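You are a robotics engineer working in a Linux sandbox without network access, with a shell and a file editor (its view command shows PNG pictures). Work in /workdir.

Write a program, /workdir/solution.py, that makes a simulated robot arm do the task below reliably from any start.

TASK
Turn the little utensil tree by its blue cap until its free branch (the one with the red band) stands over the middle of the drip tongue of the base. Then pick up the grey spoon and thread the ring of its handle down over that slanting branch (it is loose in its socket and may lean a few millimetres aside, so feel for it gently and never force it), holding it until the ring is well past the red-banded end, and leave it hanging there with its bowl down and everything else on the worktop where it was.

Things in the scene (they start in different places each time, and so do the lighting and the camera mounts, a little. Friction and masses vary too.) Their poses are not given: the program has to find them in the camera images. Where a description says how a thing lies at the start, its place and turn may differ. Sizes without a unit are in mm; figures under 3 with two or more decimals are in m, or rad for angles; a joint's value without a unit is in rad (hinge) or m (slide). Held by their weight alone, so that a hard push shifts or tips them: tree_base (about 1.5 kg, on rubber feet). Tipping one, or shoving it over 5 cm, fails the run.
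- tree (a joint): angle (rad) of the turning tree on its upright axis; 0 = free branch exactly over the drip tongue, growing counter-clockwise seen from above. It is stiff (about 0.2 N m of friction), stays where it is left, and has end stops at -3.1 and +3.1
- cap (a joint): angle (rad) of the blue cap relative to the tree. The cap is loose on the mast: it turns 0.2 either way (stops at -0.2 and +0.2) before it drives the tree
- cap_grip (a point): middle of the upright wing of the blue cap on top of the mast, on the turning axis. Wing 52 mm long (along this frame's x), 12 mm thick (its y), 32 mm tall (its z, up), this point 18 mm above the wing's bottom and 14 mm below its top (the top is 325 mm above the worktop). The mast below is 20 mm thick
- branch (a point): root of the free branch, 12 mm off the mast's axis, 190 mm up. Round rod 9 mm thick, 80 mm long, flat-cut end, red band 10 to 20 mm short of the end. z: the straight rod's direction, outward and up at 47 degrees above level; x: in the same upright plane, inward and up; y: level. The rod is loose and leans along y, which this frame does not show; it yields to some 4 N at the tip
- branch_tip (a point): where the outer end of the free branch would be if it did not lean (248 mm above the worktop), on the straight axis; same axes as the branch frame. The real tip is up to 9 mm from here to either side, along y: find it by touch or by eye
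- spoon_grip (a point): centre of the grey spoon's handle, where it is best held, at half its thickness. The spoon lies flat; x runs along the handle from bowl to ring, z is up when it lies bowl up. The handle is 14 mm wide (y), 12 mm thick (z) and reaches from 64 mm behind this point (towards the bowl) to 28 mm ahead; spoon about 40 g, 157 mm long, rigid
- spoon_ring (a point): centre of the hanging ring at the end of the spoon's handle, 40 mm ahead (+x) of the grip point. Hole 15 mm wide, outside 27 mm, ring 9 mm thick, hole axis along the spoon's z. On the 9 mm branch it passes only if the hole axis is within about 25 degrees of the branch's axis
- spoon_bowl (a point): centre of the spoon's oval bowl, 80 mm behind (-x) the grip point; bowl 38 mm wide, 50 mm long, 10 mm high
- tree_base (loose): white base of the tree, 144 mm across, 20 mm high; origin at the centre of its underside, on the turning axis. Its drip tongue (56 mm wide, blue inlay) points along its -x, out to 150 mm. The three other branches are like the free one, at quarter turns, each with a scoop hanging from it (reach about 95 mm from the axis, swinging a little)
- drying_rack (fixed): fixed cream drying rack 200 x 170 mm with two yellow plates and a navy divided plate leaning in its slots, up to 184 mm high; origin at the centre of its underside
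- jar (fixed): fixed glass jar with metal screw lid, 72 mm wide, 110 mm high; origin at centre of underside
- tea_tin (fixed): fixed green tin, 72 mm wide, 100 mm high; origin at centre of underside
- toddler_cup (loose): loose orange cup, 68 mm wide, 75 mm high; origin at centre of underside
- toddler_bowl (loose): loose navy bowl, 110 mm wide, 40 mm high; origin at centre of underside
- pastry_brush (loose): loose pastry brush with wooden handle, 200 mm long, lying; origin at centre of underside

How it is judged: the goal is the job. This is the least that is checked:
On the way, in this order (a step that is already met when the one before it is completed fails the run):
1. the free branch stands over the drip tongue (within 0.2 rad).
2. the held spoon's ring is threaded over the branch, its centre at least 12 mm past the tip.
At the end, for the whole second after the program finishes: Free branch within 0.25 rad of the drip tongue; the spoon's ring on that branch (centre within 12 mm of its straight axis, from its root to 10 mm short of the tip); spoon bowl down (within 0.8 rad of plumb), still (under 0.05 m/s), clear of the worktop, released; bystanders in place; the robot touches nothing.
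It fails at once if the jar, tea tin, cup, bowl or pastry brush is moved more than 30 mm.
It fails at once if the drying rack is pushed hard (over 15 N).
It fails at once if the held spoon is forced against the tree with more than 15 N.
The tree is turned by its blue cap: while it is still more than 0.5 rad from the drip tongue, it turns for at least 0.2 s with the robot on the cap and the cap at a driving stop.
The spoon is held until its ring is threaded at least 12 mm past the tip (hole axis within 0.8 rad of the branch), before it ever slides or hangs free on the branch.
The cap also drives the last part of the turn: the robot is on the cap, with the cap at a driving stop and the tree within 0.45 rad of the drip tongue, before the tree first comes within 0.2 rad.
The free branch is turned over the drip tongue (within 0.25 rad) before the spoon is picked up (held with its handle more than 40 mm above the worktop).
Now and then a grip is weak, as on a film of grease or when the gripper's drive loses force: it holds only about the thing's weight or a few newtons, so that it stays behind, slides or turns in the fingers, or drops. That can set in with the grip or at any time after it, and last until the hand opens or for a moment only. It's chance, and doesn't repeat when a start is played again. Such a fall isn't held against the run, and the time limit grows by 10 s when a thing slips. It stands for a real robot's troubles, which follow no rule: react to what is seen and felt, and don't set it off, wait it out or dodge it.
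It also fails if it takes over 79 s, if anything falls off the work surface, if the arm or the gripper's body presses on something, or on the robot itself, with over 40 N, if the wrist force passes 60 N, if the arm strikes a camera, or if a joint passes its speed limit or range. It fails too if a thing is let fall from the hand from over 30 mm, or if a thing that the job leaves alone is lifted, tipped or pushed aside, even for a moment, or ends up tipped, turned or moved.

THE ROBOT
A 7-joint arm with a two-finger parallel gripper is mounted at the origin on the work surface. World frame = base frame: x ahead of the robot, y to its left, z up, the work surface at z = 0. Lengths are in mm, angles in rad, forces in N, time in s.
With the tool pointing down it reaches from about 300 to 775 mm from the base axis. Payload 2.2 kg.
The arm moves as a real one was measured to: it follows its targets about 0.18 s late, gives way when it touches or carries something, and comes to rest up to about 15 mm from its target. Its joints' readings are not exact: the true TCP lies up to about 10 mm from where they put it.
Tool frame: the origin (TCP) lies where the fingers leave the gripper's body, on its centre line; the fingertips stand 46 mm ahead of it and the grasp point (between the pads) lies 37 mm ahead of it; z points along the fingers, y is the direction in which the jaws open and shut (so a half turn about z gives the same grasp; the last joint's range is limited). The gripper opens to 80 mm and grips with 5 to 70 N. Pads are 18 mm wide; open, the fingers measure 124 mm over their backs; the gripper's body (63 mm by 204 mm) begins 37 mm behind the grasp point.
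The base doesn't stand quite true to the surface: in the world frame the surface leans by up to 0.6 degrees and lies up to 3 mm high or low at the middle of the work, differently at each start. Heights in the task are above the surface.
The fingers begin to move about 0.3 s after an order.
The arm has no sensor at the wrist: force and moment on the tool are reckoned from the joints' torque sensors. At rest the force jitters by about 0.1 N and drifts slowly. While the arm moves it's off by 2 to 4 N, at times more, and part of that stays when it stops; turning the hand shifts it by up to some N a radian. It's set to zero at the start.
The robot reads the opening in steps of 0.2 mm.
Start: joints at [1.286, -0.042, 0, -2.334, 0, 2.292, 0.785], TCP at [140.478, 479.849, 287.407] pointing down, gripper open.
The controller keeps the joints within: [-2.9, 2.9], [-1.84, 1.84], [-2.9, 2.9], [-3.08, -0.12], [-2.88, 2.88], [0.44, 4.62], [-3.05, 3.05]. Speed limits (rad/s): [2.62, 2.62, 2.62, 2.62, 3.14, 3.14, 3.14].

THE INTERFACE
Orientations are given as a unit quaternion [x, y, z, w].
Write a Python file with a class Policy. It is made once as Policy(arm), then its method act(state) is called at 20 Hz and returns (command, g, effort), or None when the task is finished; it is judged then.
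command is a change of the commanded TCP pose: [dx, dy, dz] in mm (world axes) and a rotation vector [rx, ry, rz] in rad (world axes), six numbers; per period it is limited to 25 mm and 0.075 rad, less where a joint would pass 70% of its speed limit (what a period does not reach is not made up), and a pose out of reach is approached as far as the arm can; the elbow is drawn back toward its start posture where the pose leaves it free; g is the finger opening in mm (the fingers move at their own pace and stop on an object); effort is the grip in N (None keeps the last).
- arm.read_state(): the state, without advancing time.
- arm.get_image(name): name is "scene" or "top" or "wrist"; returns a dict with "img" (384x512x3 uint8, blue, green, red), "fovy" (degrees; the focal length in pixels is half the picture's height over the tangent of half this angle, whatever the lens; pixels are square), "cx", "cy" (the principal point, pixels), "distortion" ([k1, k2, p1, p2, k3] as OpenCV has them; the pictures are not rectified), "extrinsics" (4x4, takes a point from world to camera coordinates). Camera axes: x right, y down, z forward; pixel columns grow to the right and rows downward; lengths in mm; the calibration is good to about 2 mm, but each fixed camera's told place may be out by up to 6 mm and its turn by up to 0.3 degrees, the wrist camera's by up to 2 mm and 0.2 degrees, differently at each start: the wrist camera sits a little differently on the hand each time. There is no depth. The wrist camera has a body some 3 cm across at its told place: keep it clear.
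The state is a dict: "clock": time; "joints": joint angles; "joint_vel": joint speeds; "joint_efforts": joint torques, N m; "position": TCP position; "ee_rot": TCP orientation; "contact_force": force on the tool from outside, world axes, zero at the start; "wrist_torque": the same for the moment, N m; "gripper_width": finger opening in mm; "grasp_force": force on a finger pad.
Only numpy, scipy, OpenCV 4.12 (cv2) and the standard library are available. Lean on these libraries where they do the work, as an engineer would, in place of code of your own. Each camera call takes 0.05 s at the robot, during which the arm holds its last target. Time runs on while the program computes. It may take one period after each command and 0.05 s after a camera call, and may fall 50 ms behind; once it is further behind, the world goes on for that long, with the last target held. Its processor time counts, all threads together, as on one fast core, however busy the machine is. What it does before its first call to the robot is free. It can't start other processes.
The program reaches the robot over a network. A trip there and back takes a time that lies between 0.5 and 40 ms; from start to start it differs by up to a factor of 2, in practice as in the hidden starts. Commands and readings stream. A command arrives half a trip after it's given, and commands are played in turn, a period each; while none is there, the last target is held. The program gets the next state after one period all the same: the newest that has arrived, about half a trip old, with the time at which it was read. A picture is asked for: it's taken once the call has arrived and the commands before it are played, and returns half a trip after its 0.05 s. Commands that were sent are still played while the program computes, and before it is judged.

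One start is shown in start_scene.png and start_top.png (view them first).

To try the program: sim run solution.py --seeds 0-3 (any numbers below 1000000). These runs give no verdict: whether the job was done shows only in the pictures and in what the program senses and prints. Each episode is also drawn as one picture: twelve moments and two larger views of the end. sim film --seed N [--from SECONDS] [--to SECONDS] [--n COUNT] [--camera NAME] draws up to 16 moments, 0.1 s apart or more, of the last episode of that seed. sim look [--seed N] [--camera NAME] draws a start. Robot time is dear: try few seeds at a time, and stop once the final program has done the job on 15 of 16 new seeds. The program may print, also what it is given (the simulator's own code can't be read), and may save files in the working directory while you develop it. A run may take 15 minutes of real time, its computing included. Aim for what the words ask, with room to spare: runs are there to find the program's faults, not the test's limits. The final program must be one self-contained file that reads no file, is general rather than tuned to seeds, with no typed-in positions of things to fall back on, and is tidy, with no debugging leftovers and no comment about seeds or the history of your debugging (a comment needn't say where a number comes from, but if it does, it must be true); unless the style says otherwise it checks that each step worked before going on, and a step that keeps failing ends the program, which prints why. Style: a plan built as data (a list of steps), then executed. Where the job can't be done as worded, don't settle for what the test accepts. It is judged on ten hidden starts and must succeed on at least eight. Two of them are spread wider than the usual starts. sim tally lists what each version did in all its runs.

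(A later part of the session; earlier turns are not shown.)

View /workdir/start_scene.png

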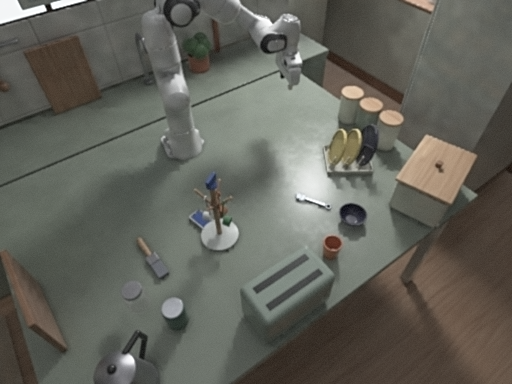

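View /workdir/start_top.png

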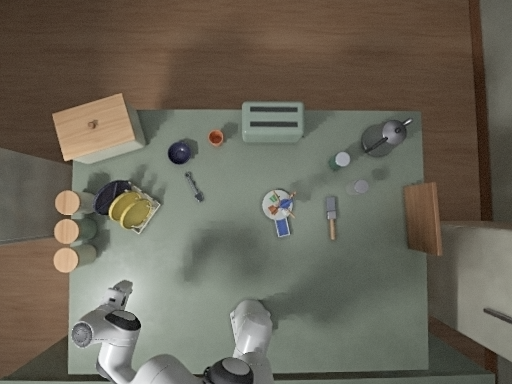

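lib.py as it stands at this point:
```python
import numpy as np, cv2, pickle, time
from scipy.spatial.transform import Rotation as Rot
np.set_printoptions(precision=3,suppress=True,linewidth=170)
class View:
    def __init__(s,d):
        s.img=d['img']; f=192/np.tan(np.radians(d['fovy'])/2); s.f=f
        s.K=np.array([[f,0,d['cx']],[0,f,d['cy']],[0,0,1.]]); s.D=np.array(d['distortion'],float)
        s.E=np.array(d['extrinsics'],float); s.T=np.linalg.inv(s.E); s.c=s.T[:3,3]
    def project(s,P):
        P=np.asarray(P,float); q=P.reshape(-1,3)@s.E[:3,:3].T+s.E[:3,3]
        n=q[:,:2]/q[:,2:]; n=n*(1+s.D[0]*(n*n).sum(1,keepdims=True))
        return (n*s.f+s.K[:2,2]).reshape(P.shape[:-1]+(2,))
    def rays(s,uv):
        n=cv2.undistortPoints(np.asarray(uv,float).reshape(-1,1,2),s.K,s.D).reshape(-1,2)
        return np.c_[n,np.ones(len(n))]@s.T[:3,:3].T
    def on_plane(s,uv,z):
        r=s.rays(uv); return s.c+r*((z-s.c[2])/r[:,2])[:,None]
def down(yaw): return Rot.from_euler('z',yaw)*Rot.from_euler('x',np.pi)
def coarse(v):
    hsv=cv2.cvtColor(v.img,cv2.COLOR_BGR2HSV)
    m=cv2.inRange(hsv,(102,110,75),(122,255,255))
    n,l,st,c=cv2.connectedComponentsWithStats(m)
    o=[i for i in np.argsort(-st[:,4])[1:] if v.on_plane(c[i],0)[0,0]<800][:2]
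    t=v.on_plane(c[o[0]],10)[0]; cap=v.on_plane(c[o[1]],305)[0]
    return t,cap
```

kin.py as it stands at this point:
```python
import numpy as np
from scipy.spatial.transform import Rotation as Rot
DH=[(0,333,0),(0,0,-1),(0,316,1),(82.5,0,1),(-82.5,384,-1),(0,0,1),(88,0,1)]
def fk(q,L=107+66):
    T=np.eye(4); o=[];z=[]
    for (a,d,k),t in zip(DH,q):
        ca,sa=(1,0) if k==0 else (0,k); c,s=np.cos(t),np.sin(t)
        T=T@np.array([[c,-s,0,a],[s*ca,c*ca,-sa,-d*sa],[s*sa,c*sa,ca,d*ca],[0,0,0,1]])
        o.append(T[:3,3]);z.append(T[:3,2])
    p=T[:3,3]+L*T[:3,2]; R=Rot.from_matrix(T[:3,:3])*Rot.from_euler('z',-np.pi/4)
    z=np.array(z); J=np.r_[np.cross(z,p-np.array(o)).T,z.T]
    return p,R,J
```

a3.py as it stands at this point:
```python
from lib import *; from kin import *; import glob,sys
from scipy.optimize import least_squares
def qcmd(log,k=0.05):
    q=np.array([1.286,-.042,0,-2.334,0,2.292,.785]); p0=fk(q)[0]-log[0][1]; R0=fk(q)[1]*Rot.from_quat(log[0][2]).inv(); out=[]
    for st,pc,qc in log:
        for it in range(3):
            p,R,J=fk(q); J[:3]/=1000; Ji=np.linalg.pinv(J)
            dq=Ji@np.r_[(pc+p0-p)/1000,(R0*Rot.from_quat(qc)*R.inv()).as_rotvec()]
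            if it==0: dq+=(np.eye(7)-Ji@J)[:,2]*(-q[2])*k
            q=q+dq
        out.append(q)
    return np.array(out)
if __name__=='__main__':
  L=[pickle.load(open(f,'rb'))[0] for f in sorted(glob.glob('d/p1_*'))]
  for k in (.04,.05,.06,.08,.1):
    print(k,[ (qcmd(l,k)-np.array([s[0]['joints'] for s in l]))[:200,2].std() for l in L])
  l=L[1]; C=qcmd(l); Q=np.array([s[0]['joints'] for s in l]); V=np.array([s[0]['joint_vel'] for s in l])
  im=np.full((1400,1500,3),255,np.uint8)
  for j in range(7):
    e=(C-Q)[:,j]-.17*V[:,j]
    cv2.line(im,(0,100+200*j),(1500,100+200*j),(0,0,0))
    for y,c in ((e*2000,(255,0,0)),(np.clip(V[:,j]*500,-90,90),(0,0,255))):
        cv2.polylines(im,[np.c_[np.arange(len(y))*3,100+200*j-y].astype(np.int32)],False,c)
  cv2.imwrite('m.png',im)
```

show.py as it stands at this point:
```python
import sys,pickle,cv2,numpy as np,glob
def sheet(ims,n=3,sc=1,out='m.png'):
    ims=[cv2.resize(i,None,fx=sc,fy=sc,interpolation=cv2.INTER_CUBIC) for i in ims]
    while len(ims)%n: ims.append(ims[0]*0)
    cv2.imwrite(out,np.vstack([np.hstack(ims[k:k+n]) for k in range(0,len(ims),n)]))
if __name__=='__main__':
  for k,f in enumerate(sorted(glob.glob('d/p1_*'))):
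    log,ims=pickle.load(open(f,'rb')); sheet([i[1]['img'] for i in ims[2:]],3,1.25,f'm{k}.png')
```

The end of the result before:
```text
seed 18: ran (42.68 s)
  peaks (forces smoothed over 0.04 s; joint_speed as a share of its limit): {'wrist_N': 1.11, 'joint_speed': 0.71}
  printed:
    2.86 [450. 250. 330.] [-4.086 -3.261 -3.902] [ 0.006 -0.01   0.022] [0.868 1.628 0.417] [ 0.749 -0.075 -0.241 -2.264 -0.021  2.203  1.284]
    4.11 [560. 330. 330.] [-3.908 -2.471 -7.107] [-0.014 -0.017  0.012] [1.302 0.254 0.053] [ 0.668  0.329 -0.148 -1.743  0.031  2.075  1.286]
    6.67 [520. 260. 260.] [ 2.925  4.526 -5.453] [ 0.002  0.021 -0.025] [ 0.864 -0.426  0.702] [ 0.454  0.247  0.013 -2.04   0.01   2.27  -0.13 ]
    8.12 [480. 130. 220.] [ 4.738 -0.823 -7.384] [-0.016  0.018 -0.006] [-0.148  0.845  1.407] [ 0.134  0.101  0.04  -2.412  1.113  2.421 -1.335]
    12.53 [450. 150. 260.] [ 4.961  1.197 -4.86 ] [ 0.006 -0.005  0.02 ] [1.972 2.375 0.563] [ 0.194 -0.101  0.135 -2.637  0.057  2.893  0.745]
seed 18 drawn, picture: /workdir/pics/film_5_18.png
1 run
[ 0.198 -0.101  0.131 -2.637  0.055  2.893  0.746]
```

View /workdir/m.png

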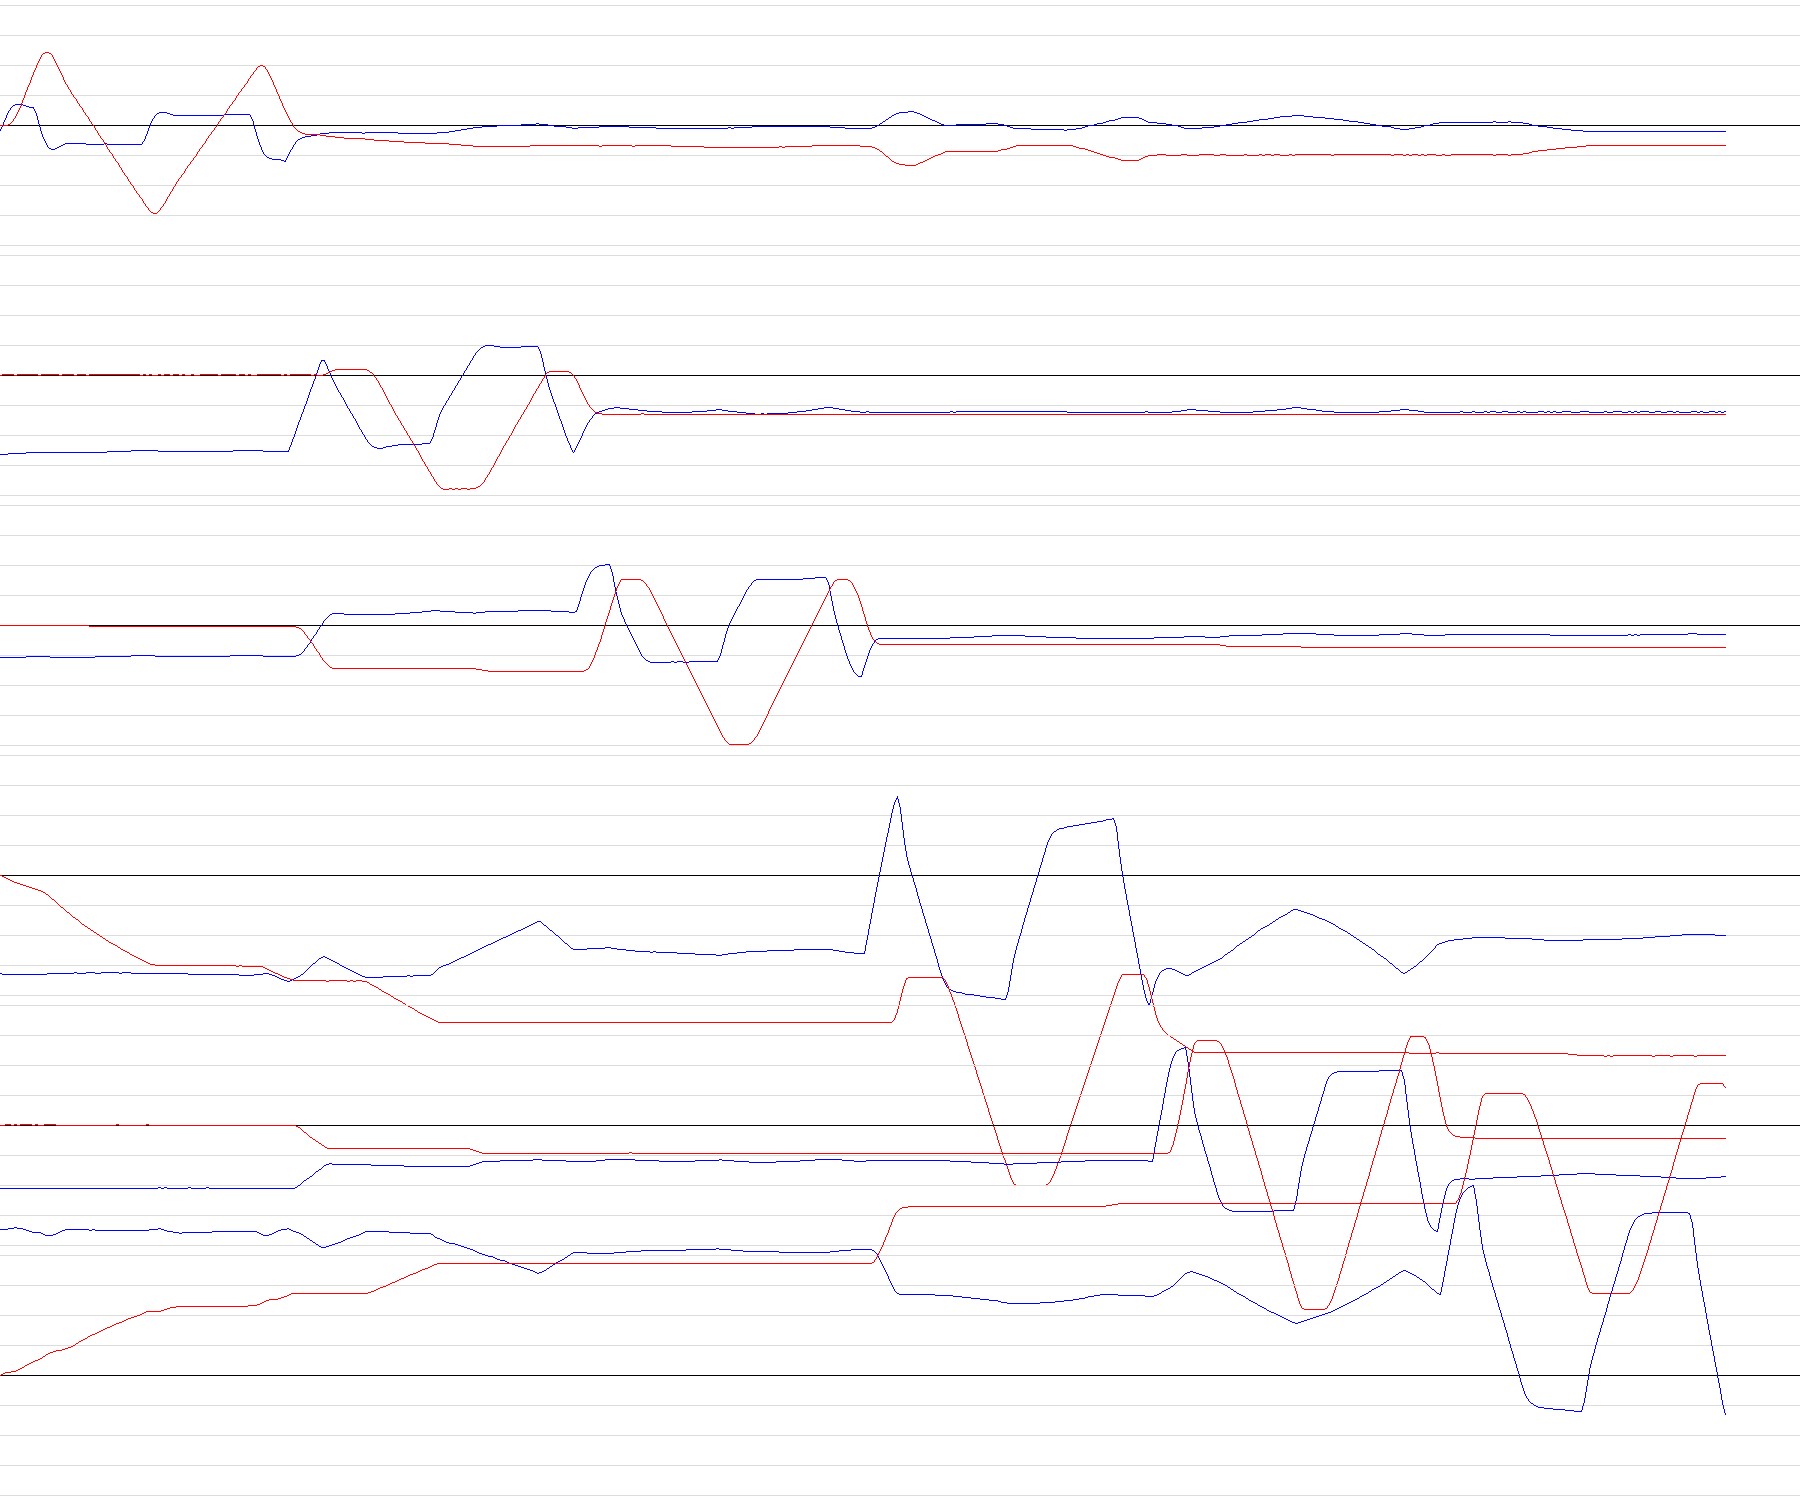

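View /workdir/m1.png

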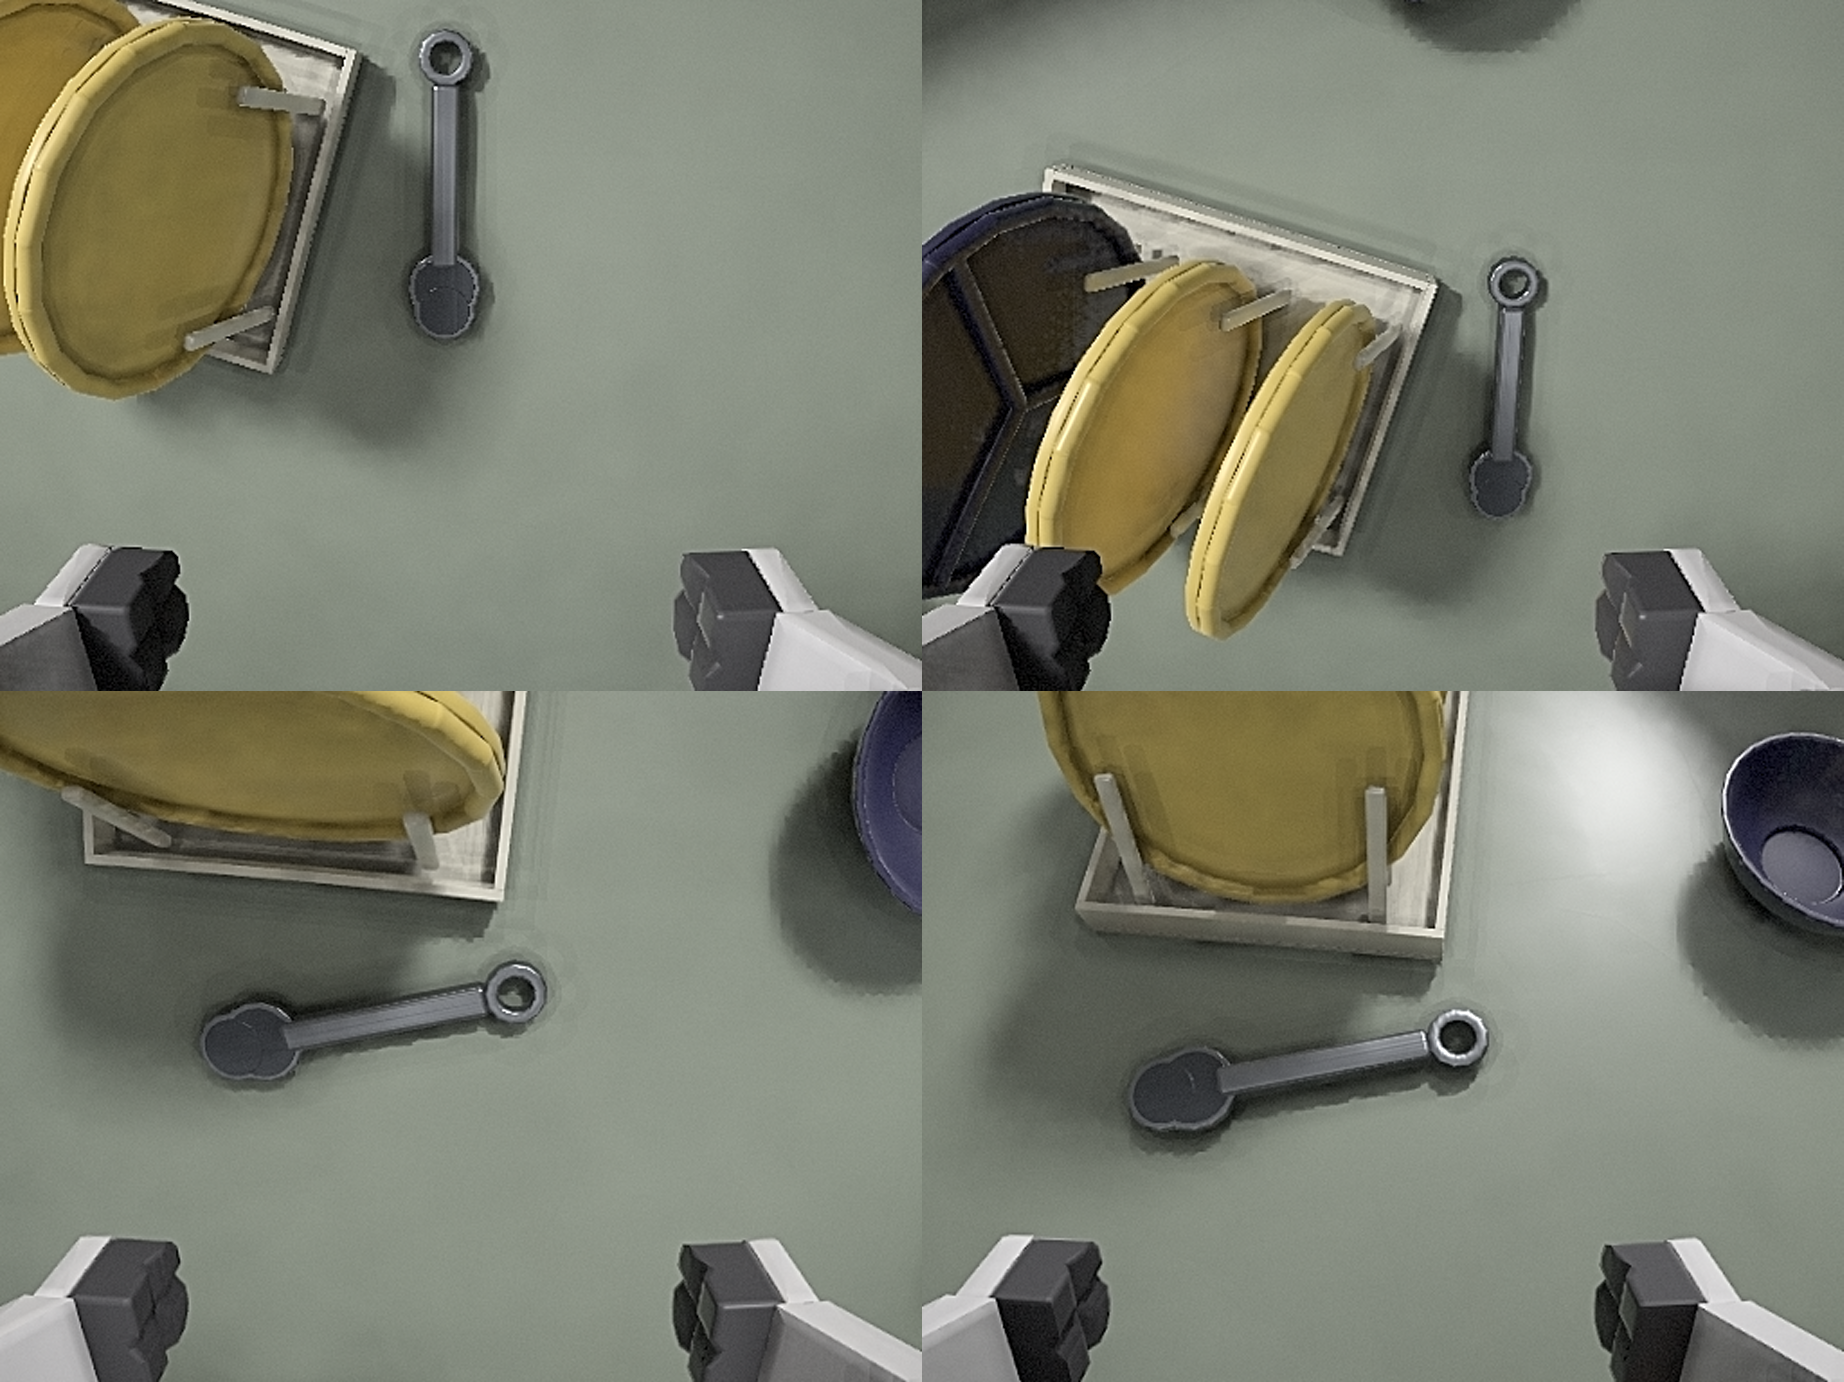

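```bash
cd /workdir; cat > a5.py <<'E'
from lib import *; from kin import *; import glob,sys
from a3 import qcmd
from scipy.optimize import least_squares
L=[pickle.load(open(f,'rb'))[0] for f in sorted(glob.glob('d/p[12]_*'))]
for k in (.01,.015,.02,.025,.03):
    print(k,[round((qcmd(l,k)-np.array([s[0]['joints'] for s in l]))[:400,2].std(),4) for l in L])
k=.025
D=[]
for l in L:
    C=qcmd(l,k); Q=np.array([s[0]['joints'] for s in l]); V=np.array([s[0]['joint_vel'] for s in l]); t=np.array([s[0]['clock'] for s in l])
    for i in range(3,len(l)-2):
        if t[i+1]-t[i-3]>.21: continue
        J=fk(Q[i])[2]; J[:3]/=1000
        D.append((C[i]-Q[i],C[i-1]-Q[i],V[i],(V[i+1]-V[i-1])/.1,J,l[i][0]['joint_efforts']))
e0,e1,V,A,J,TAU=[np.array(x) for x in zip(*D)]
Kq=np.array([40,30,50,25,35,25,10.]);Kd=np.array([4,6,5,5,3,2,1.])
im=np.full((1400,1800,3),255,np.uint8)
for kx in (400,750):
  e=.5*(e0+e1)
  Kx=np.array([kx]*3+[15]*3);Dx=np.array([37]*3+[2]*3)
  tau=Kq*e-Kd*V+np.einsum('nij,ni->nj',J,Kx*np.einsum('nij,nj->ni',J,e)-Dx*np.einsum('nij,nj->ni',J,V))
  for j in range(7):
    m=(abs(V[:,j])>.012)&(abs(A).max(1)<.25)
    X=np.c_[np.sign(V[m,j]),np.ones(m.sum()),V[m,j]]
    c=np.linalg.lstsq(X,tau[m,j],rcond=None)[0]; print(kx,j,m.sum(),c,(X@c-tau[m,j]).std())
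    y=tau[:,j]*30
    cv2.line(im,(0,100+200*j),(1800,100+200*j),(0,0,0))
    if kx==750:
      for y,c in ((y,(255,0,0)),(np.clip(V[:,j]*1000,-90,90),(0,0,255))): cv2.polylines(im,[np.c_[np.arange(len(y))*1.05,100+200*j-y].astype(np.int32)],False,c)
cv2.imwrite('m.png',im)
E
python3 a5.py
```

View /workdir/m.png

```text
0.01 [np.float64(0.0623), np.float64(0.1025), np.float64(0.077)]
0.015 [np.float64(0.0421), np.float64(0.066), np.float64(0.0536)]
0.02 [np.float64(0.0303), np.float64(0.0445), np.float64(0.0338)]
0.025 [np.float64(0.0231), np.float64(0.0311), np.float64(0.0191)]
0.03 [np.float64(0.0197), np.float64(0.0239), np.float64(0.0139)]
400 0 189 [-1.752  0.788 12.984] 1.0122280952671863
400 1 72 [ 1.405 -1.251 -0.504] 0.23275378363863963
400 2 203 [-3.179 -1.652 35.525] 1.5202587068100608
400 3 99 [1.353 1.262 2.587] 0.2252105863289611
400 4 130 [ 0.17   0.027 13.31 ] 0.22453450891986443
400 5 88 [ 0.967  0.216 -3.21 ] 0.17043153245003048
400 6 144 [0.5   0.112 1.066] 0.11555796467584378
750 0 189 [-2.543  0.951 32.592] 1.1184916128875075
750 1 72 [ 2.551 -2.003 -3.432] 0.7398629228435569
750 2 203 [-4.8   -2.229 65.231] 2.106468499895428
750 3 99 [2.695 2.225 6.521] 0.4828675526936579
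750 4 130 [ 0.035 -0.094 16.759] 0.4961580227430799
750 5 88 [  1.886   0.656 -15.282] 0.6282976193852877
750 6 144 [0.5   0.112 1.066] 0.11555796467584378
```

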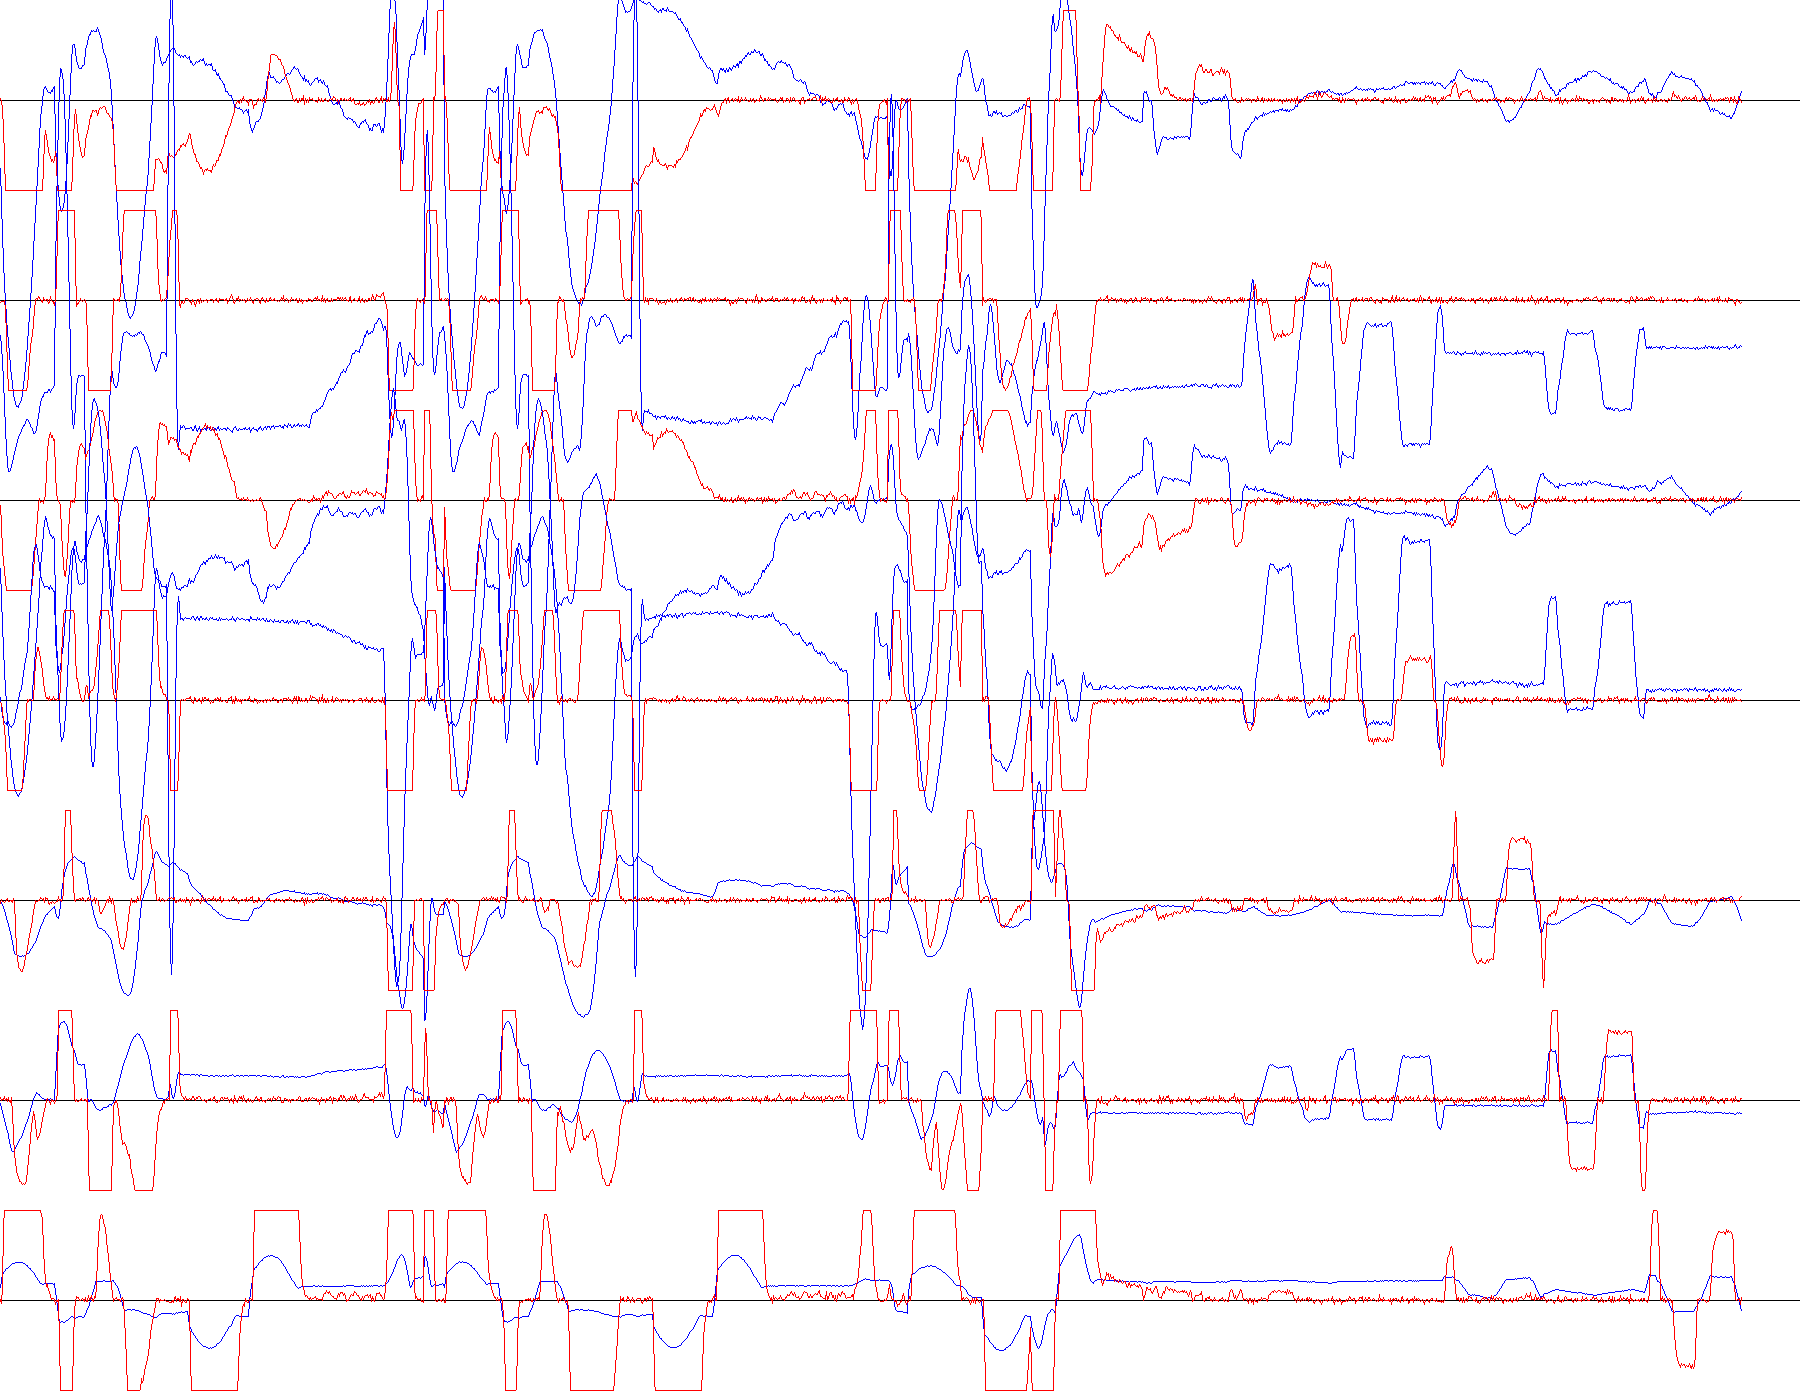

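```bash
cd /workdir; cat > sur.py <<'E'
from lib import *; from kin import *
def mass(q):
    T=np.eye(4); o=[];z=[]
    for (a,d,k),t in zip(DH,q):
        ca,sa=(1,0) if k==0 else (0,k); c,s=np.cos(t),np.sin(t)
        T=T@np.array([[c,-s,0,a],[s*ca,c*ca,-sa,-d*sa],[s*sa,c*sa,ca,d*ca],[0,0,0,1]])
        o.append(T[:3,3]/1000);z.append(T[:3,2])
    o=np.array(o);z=np.array(z); M=np.eye(7)*.1
    for n,m,p in ((3,3.2,o[2]-.05*z[2]),(4,3.6,.75*o[3]+.25*o[4]),(5,1.2,o[4]-.04*z[4]),(6,1.7,.5*(o[5]+o[6])),(7,1.6,o[6]+.12*z[6])):
        J=np.cross(z,p-o).T; J[:,n:]=0; M+=m*J.T@J
    return M
P0=np.r_[[.6,1.4,.6,1.35,.6,.8,.5],[0,-1.25,0,1.26,0,.2,.1],400,15,37,2,1,1,1.]
Kq=np.array([40,30,50,25,35,25,10.]);Kd=np.array([4,6,5,5,3,2,1.])
def step(q,v,qc,J,M,P,dt):
    F=P[:7];b=P[7:14]
    K=np.diag(Kq)+J.T@(np.array([P[14]]*3+[P[15]]*3)[:,None]*J); D=P[18]*np.diag(Kd)+J.T@(np.array([P[16]]*3+[P[17]]*3)[:,None]*J)
    M=M*P[19]; A=M/dt+D+K*dt; r=M@v/dt+K@(qc-q)-b; v=v.copy()
    for it in range(12):
        for j in range(7):
            x=r[j]-A[j]@v+A[j,j]*v[j]; v[j]=(x-F[j] if x>F[j] else x+F[j] if x<-F[j] else 0)/A[j,j]
    return q+v*dt,v
E
cat > a6.py <<'E'
import os; os.environ['OMP_NUM_THREADS']='1'
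from sur import *; import glob
from a3 import qcmd
from scipy.optimize import least_squares
from multiprocessing import Pool
L=[pickle.load(open(f,'rb'))[0] for f in sorted(glob.glob('d/p[12]_*'))][1:]
D=[]
for l in L:
    Q=np.array([s[0]['joints'] for s in l]); J=np.array([fk(q)[2] for q in Q]); J[:,:3]/=1000
    D.append((qcmd(l,.035),Q,J,[mass(q) for q in Q],np.array([s[0]['clock'] for s in l])))
def res(P):
    out=[]
    for C,Q,J,M,t in D:
        q=Q[0].copy();v=np.zeros(7)
        tt=np.r_[0,t[:-1]+.05]
        for i in range(len(Q)-1):
            n=max(1,int(round((t[i+1]-t[i])/.05)))
            for k in range(n):
                x=i+1+(0 if k==0 else 1)-P[20]; x=min(max(x,0),i+1); a=int(x); f=x-a
                q,v=step(q,v,C[a]*(1-f)+C[min(a+1,len(C)-1)]*f,J[i],M[i],P,.05)
            e=J[i+1]@(q-Q[i+1]); out.append(e*[1000,1000,1000,150,150,150])
    return np.ravel(out)
def jac(P):
    h=.02*np.maximum(abs(P),.5); R=pool.map(res,[P]+[P+h*np.eye(len(P))[i] for i in range(len(P))]); return ((np.array(R[1:])-R[0])/h[:,None]).T
pool=Pool(4); P0[20]=.6
r=least_squares(res,P0,jac,x_scale='jac',loss='soft_l1',max_nfev=14,verbose=1); print(r.x); print(r.fun.reshape(-1,6).std(0),np.median(abs(r.fun.reshape(-1,6)),0)); np.save('P.npy',r.x)
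E
time python3 a6.py
```

```text
The maximum number of function evaluations is exceeded.
Function evaluations 14, initial cost 5.3368e+03, final cost 6.2610e+02, first-order optimality 4.93e-01.
[  0.596   0.959   0.584   0.912   0.811   0.53    0.496  -0.415  -1.013   0.208   0.912   0.269   0.01    0.033 271.794  12.009  16.318   1.164   0.803   0.866   1.879]
[0.46  0.511 0.567 0.34  0.244 0.458] [0.214 0.276 0.217 0.14  0.126 0.36 ]

real	0m14.504s
user	0m42.328s
sys	0m0.120s
```

```bash
cd /workdir; cat > a7.py <<'E'
import os; os.environ['OMP_NUM_THREADS']='1'
from sur import *; from multiprocessing import Pool
P=np.load('P.npy'); P[7]=P[9]=0
class Sim:
    def __init__(s,q,P): s.q=q.copy(); s.v=np.zeros(7); s.qc=q.copy(); s.h=[q.copy()]*4; s.P=P
    def go(s,p,R):
        for it in range(2):
            pp,RR,J=fk(s.qc); J[:3]/=1000; Ji=np.linalg.pinv(J)
            s.qc=s.qc+Ji@np.r_[(p-pp)/1000,(R*RR.inv()).as_rotvec()]+(np.eye(7)-Ji@J)[:,2]*(-s.qc[2])*.035*(it==0)
        s.h.append(s.qc); J=fk(s.q)[2]; J[:3]/=1000
        s.q,s.v=step(s.q,s.v,.9*s.h[-3]+.1*s.h[-2],J,mass(s.q),s.P,.05)
F0=np.array([.6,.96,.6,.91,.8,.53,.5]); B=np.array([0,-1,0,.9,0,0,0])
def trial(a):
    (al,e0,kp,ki,lag,lead,pred),seed=a; rng=np.random.default_rng(seed)
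    q=np.array([rng.uniform(-.4,.4),rng.uniform(-.2,.4),rng.uniform(-.1,.1),rng.uniform(-2.6,-1.9),rng.uniform(-.4,.4),0,.8]); q[5]=q[1]-q[3]+rng.uniform(-.3,.4)
    Pt=P.copy(); Pt[:7]*=rng.uniform(.85,1.15,7); S=Sim(q,Pt); p,R,_=fk(q); H=[p]*10; I=np.zeros(6); out=[]
    for d,T,hold in ((100,.8,20),(2,.2,20),(4,.2,20),(40,2.,10)):
        u=rng.normal(size=3);u*=d/np.linalg.norm(u); p0=p; n=int(T*20); E=[]
        for i in range(1,n+hold+1):
            p=p0+u*(.5-.5*np.cos(np.pi*min(i/n,1))); H.append(p)
            pm,Rm,J=fk(S.q); J[:3]/=1000; Ji=np.linalg.pinv(J)
            e=np.r_[(H[-1-lag]-pm)/1000,(R*Rm.inv()).as_rotvec()]; v=np.r_[(H[-1]-H[-2])/50,0,0,0]
            ep=np.r_[(H[-1-lag+int(pred*20)]-pm)/1000,e[3:]]-pred*J@(S.v+rng.normal(size=7)*.002)
            s=np.clip(Ji@(ep+lead*v)/(e0*np.array([1,1,1,1,4,3,4])),-1,1)
            K=np.diag(Kq)+J.T@(np.array([272]*3+[12]*3)[:,None]*J)
            if np.linalg.norm(v)<.04: I[:3]+=ki*.05*np.clip(ep[:3],-.002,.002)
            o=J@np.linalg.solve(K,B+al*F0*s)+I+kp*np.r_[np.clip(ep[:3],-.003,.003),0,0,0]
            S.go(p+o[:3]*1000,Rot.from_rotvec(o[3:])*R)
            x=fk(S.q)[0]-p; E.append(np.linalg.norm(x-u*(x@u)/(u@u)) if d==40 else np.linalg.norm(x))
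        out+= [max(E)] if d==40 else [E[n+10],max(E[-4:])]
    return out
if __name__=='__main__':
  pool=Pool(4)
  for c in [(0,1,0,0,4,0,0),(0,1,1,3,4,0,.1),(0,1,2,6,4,0,.1),(.8,.001,0,0,4,.2,0),(.8,.001,0,0,4,.2,.1),(.8,.002,0,2,4,.2,.1),(.8,.001,.5,2,4,.2,.1),(1,.002,.5,2,4,.2,.1),(1,.001,0,1,4,.2,.1),(.7,.002,1,2,4,.2,.1),(.8,.002,.5,1,4,.2,.15),(.8,.002,1,2,4,.2,.15),(.8,.002,.5,2,4,.4,.1),(.8,.002,.5,2,3,.2,.1)]:
    r=np.array(pool.map(trial,[(c,s) for s in range(24)])); print(c,np.round(r.mean(0),2),np.round(r.max(0),2))
E
time python3 a7.py
```

```text
(0, 1, 0, 0, 4, 0, 0) [4.58 4.56 4.56 4.54 4.09 4.1  4.24] [6.69 6.62 6.86 6.81 7.02 7.02 6.84]
(0, 1, 1, 3, 4, 0, 0.1) [2.03 1.61 0.63 0.58 1.88 1.64 2.81] [3.18 2.18 1.47 1.21 3.87 3.75 5.3 ]
(0, 1, 2, 6, 4, 0, 0.1) [1.74 1.46 1.26 1.5  1.48 1.2  2.98] [4.45 2.91 2.62 3.36 3.52 3.11 4.73]
(0.8, 0.001, 0, 0, 4, 0.2, 0) [1.34 1.09 1.21 1.32 1.33 1.44 1.8 ] [2.2  2.11 2.23 2.23 2.39 2.34 2.75]
(0.8, 0.001, 0, 0, 4, 0.2, 0.1) [1.36 1.25 1.19 1.28 1.31 1.33 1.75] [1.98 1.85 1.94 2.09 2.3  2.32 2.71]
(0.8, 0.002, 0, 2, 4, 0.2, 0.1) [1.25 1.   0.89 0.79 1.04 0.72 1.74] [2.06 1.71 1.73 1.46 2.37 1.21 3.42]
(0.8, 0.001, 0.5, 2, 4, 0.2, 0.1) [1.08 0.86 0.75 0.86 0.7  0.78 1.34] [2.06 1.52 2.02 2.04 1.46 1.75 2.23]
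(1, 0.002, 0.5, 2, 4, 0.2, 0.1) [0.89 0.85 0.75 0.91 0.6  0.69 1.16] [2.24 1.94 1.95 2.34 1.4  1.74 2.  ]
(1, 0.001, 0, 1, 4, 0.2, 0.1) [0.6  0.62 0.62 0.79 0.57 0.64 1.28] [0.99 1.58 1.47 1.85 1.37 1.4  2.13]
(0.7, 0.002, 1, 2, 4, 0.2, 0.1) [1.06 1.03 0.82 0.98 0.82 0.88 1.42] [2.42 2.02 2.06 2.41 1.61 1.59 2.01]
(0.8, 0.002, 0.5, 1, 4, 0.2, 0.15) [1.42 1.25 0.87 0.99 0.92 0.89 1.37] [2.44 2.33 1.67 1.93 1.79 1.89 1.92]
(0.8, 0.002, 1, 2, 4, 0.2, 0.15) [1.36 1.36 0.97 0.96 0.9  0.84 1.43] [2.42 3.05 2.43 2.32 2.17 2.09 2.48]
(0.8, 0.002, 0.5, 2, 4, 0.4, 0.1) [1.08 0.9  0.82 0.89 0.87 0.85 1.46] [2.1  1.38 1.95 2.01 1.83 1.9  2.22]
(0.8, 0.002, 0.5, 2, 3, 0.2, 0.1) [0.94 0.83 0.8  0.88 0.76 0.82 1.38] [2.08 1.45 1.88 2.11 1.99 1.84 2.19]

real	0m12.900s
user	0m49.567s
sys	0m0.136s
```

```bash
cd /workdir; cat > a8.py <<'E'
from lib import *; import glob; from show import sheet
I=[]
l1=[pickle.load(open(f,'rb'))[1] for f in sorted(glob.glob('d/p[12]_*'))]
for d in (l1[0][3],l1[0][4],l1[1][3],l1[2][2],l1[0][0]):
    im=d[1]['img']; f=cv2.GaussianBlur(im.astype(np.float32),(0,0),.8)+8; b,g,r=cv2.split(f)
    ch=(np.log(g)-.5*np.log(b*r)); c2=np.log(b/g)
    I+=[im]+[cv2.cvtColor(np.clip(128+x*700,0,255).astype(np.uint8),8) for x in (ch,c2)]
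sheet(I,3,1.1)
E
python3 a8.py
```

View /workdir/m.png

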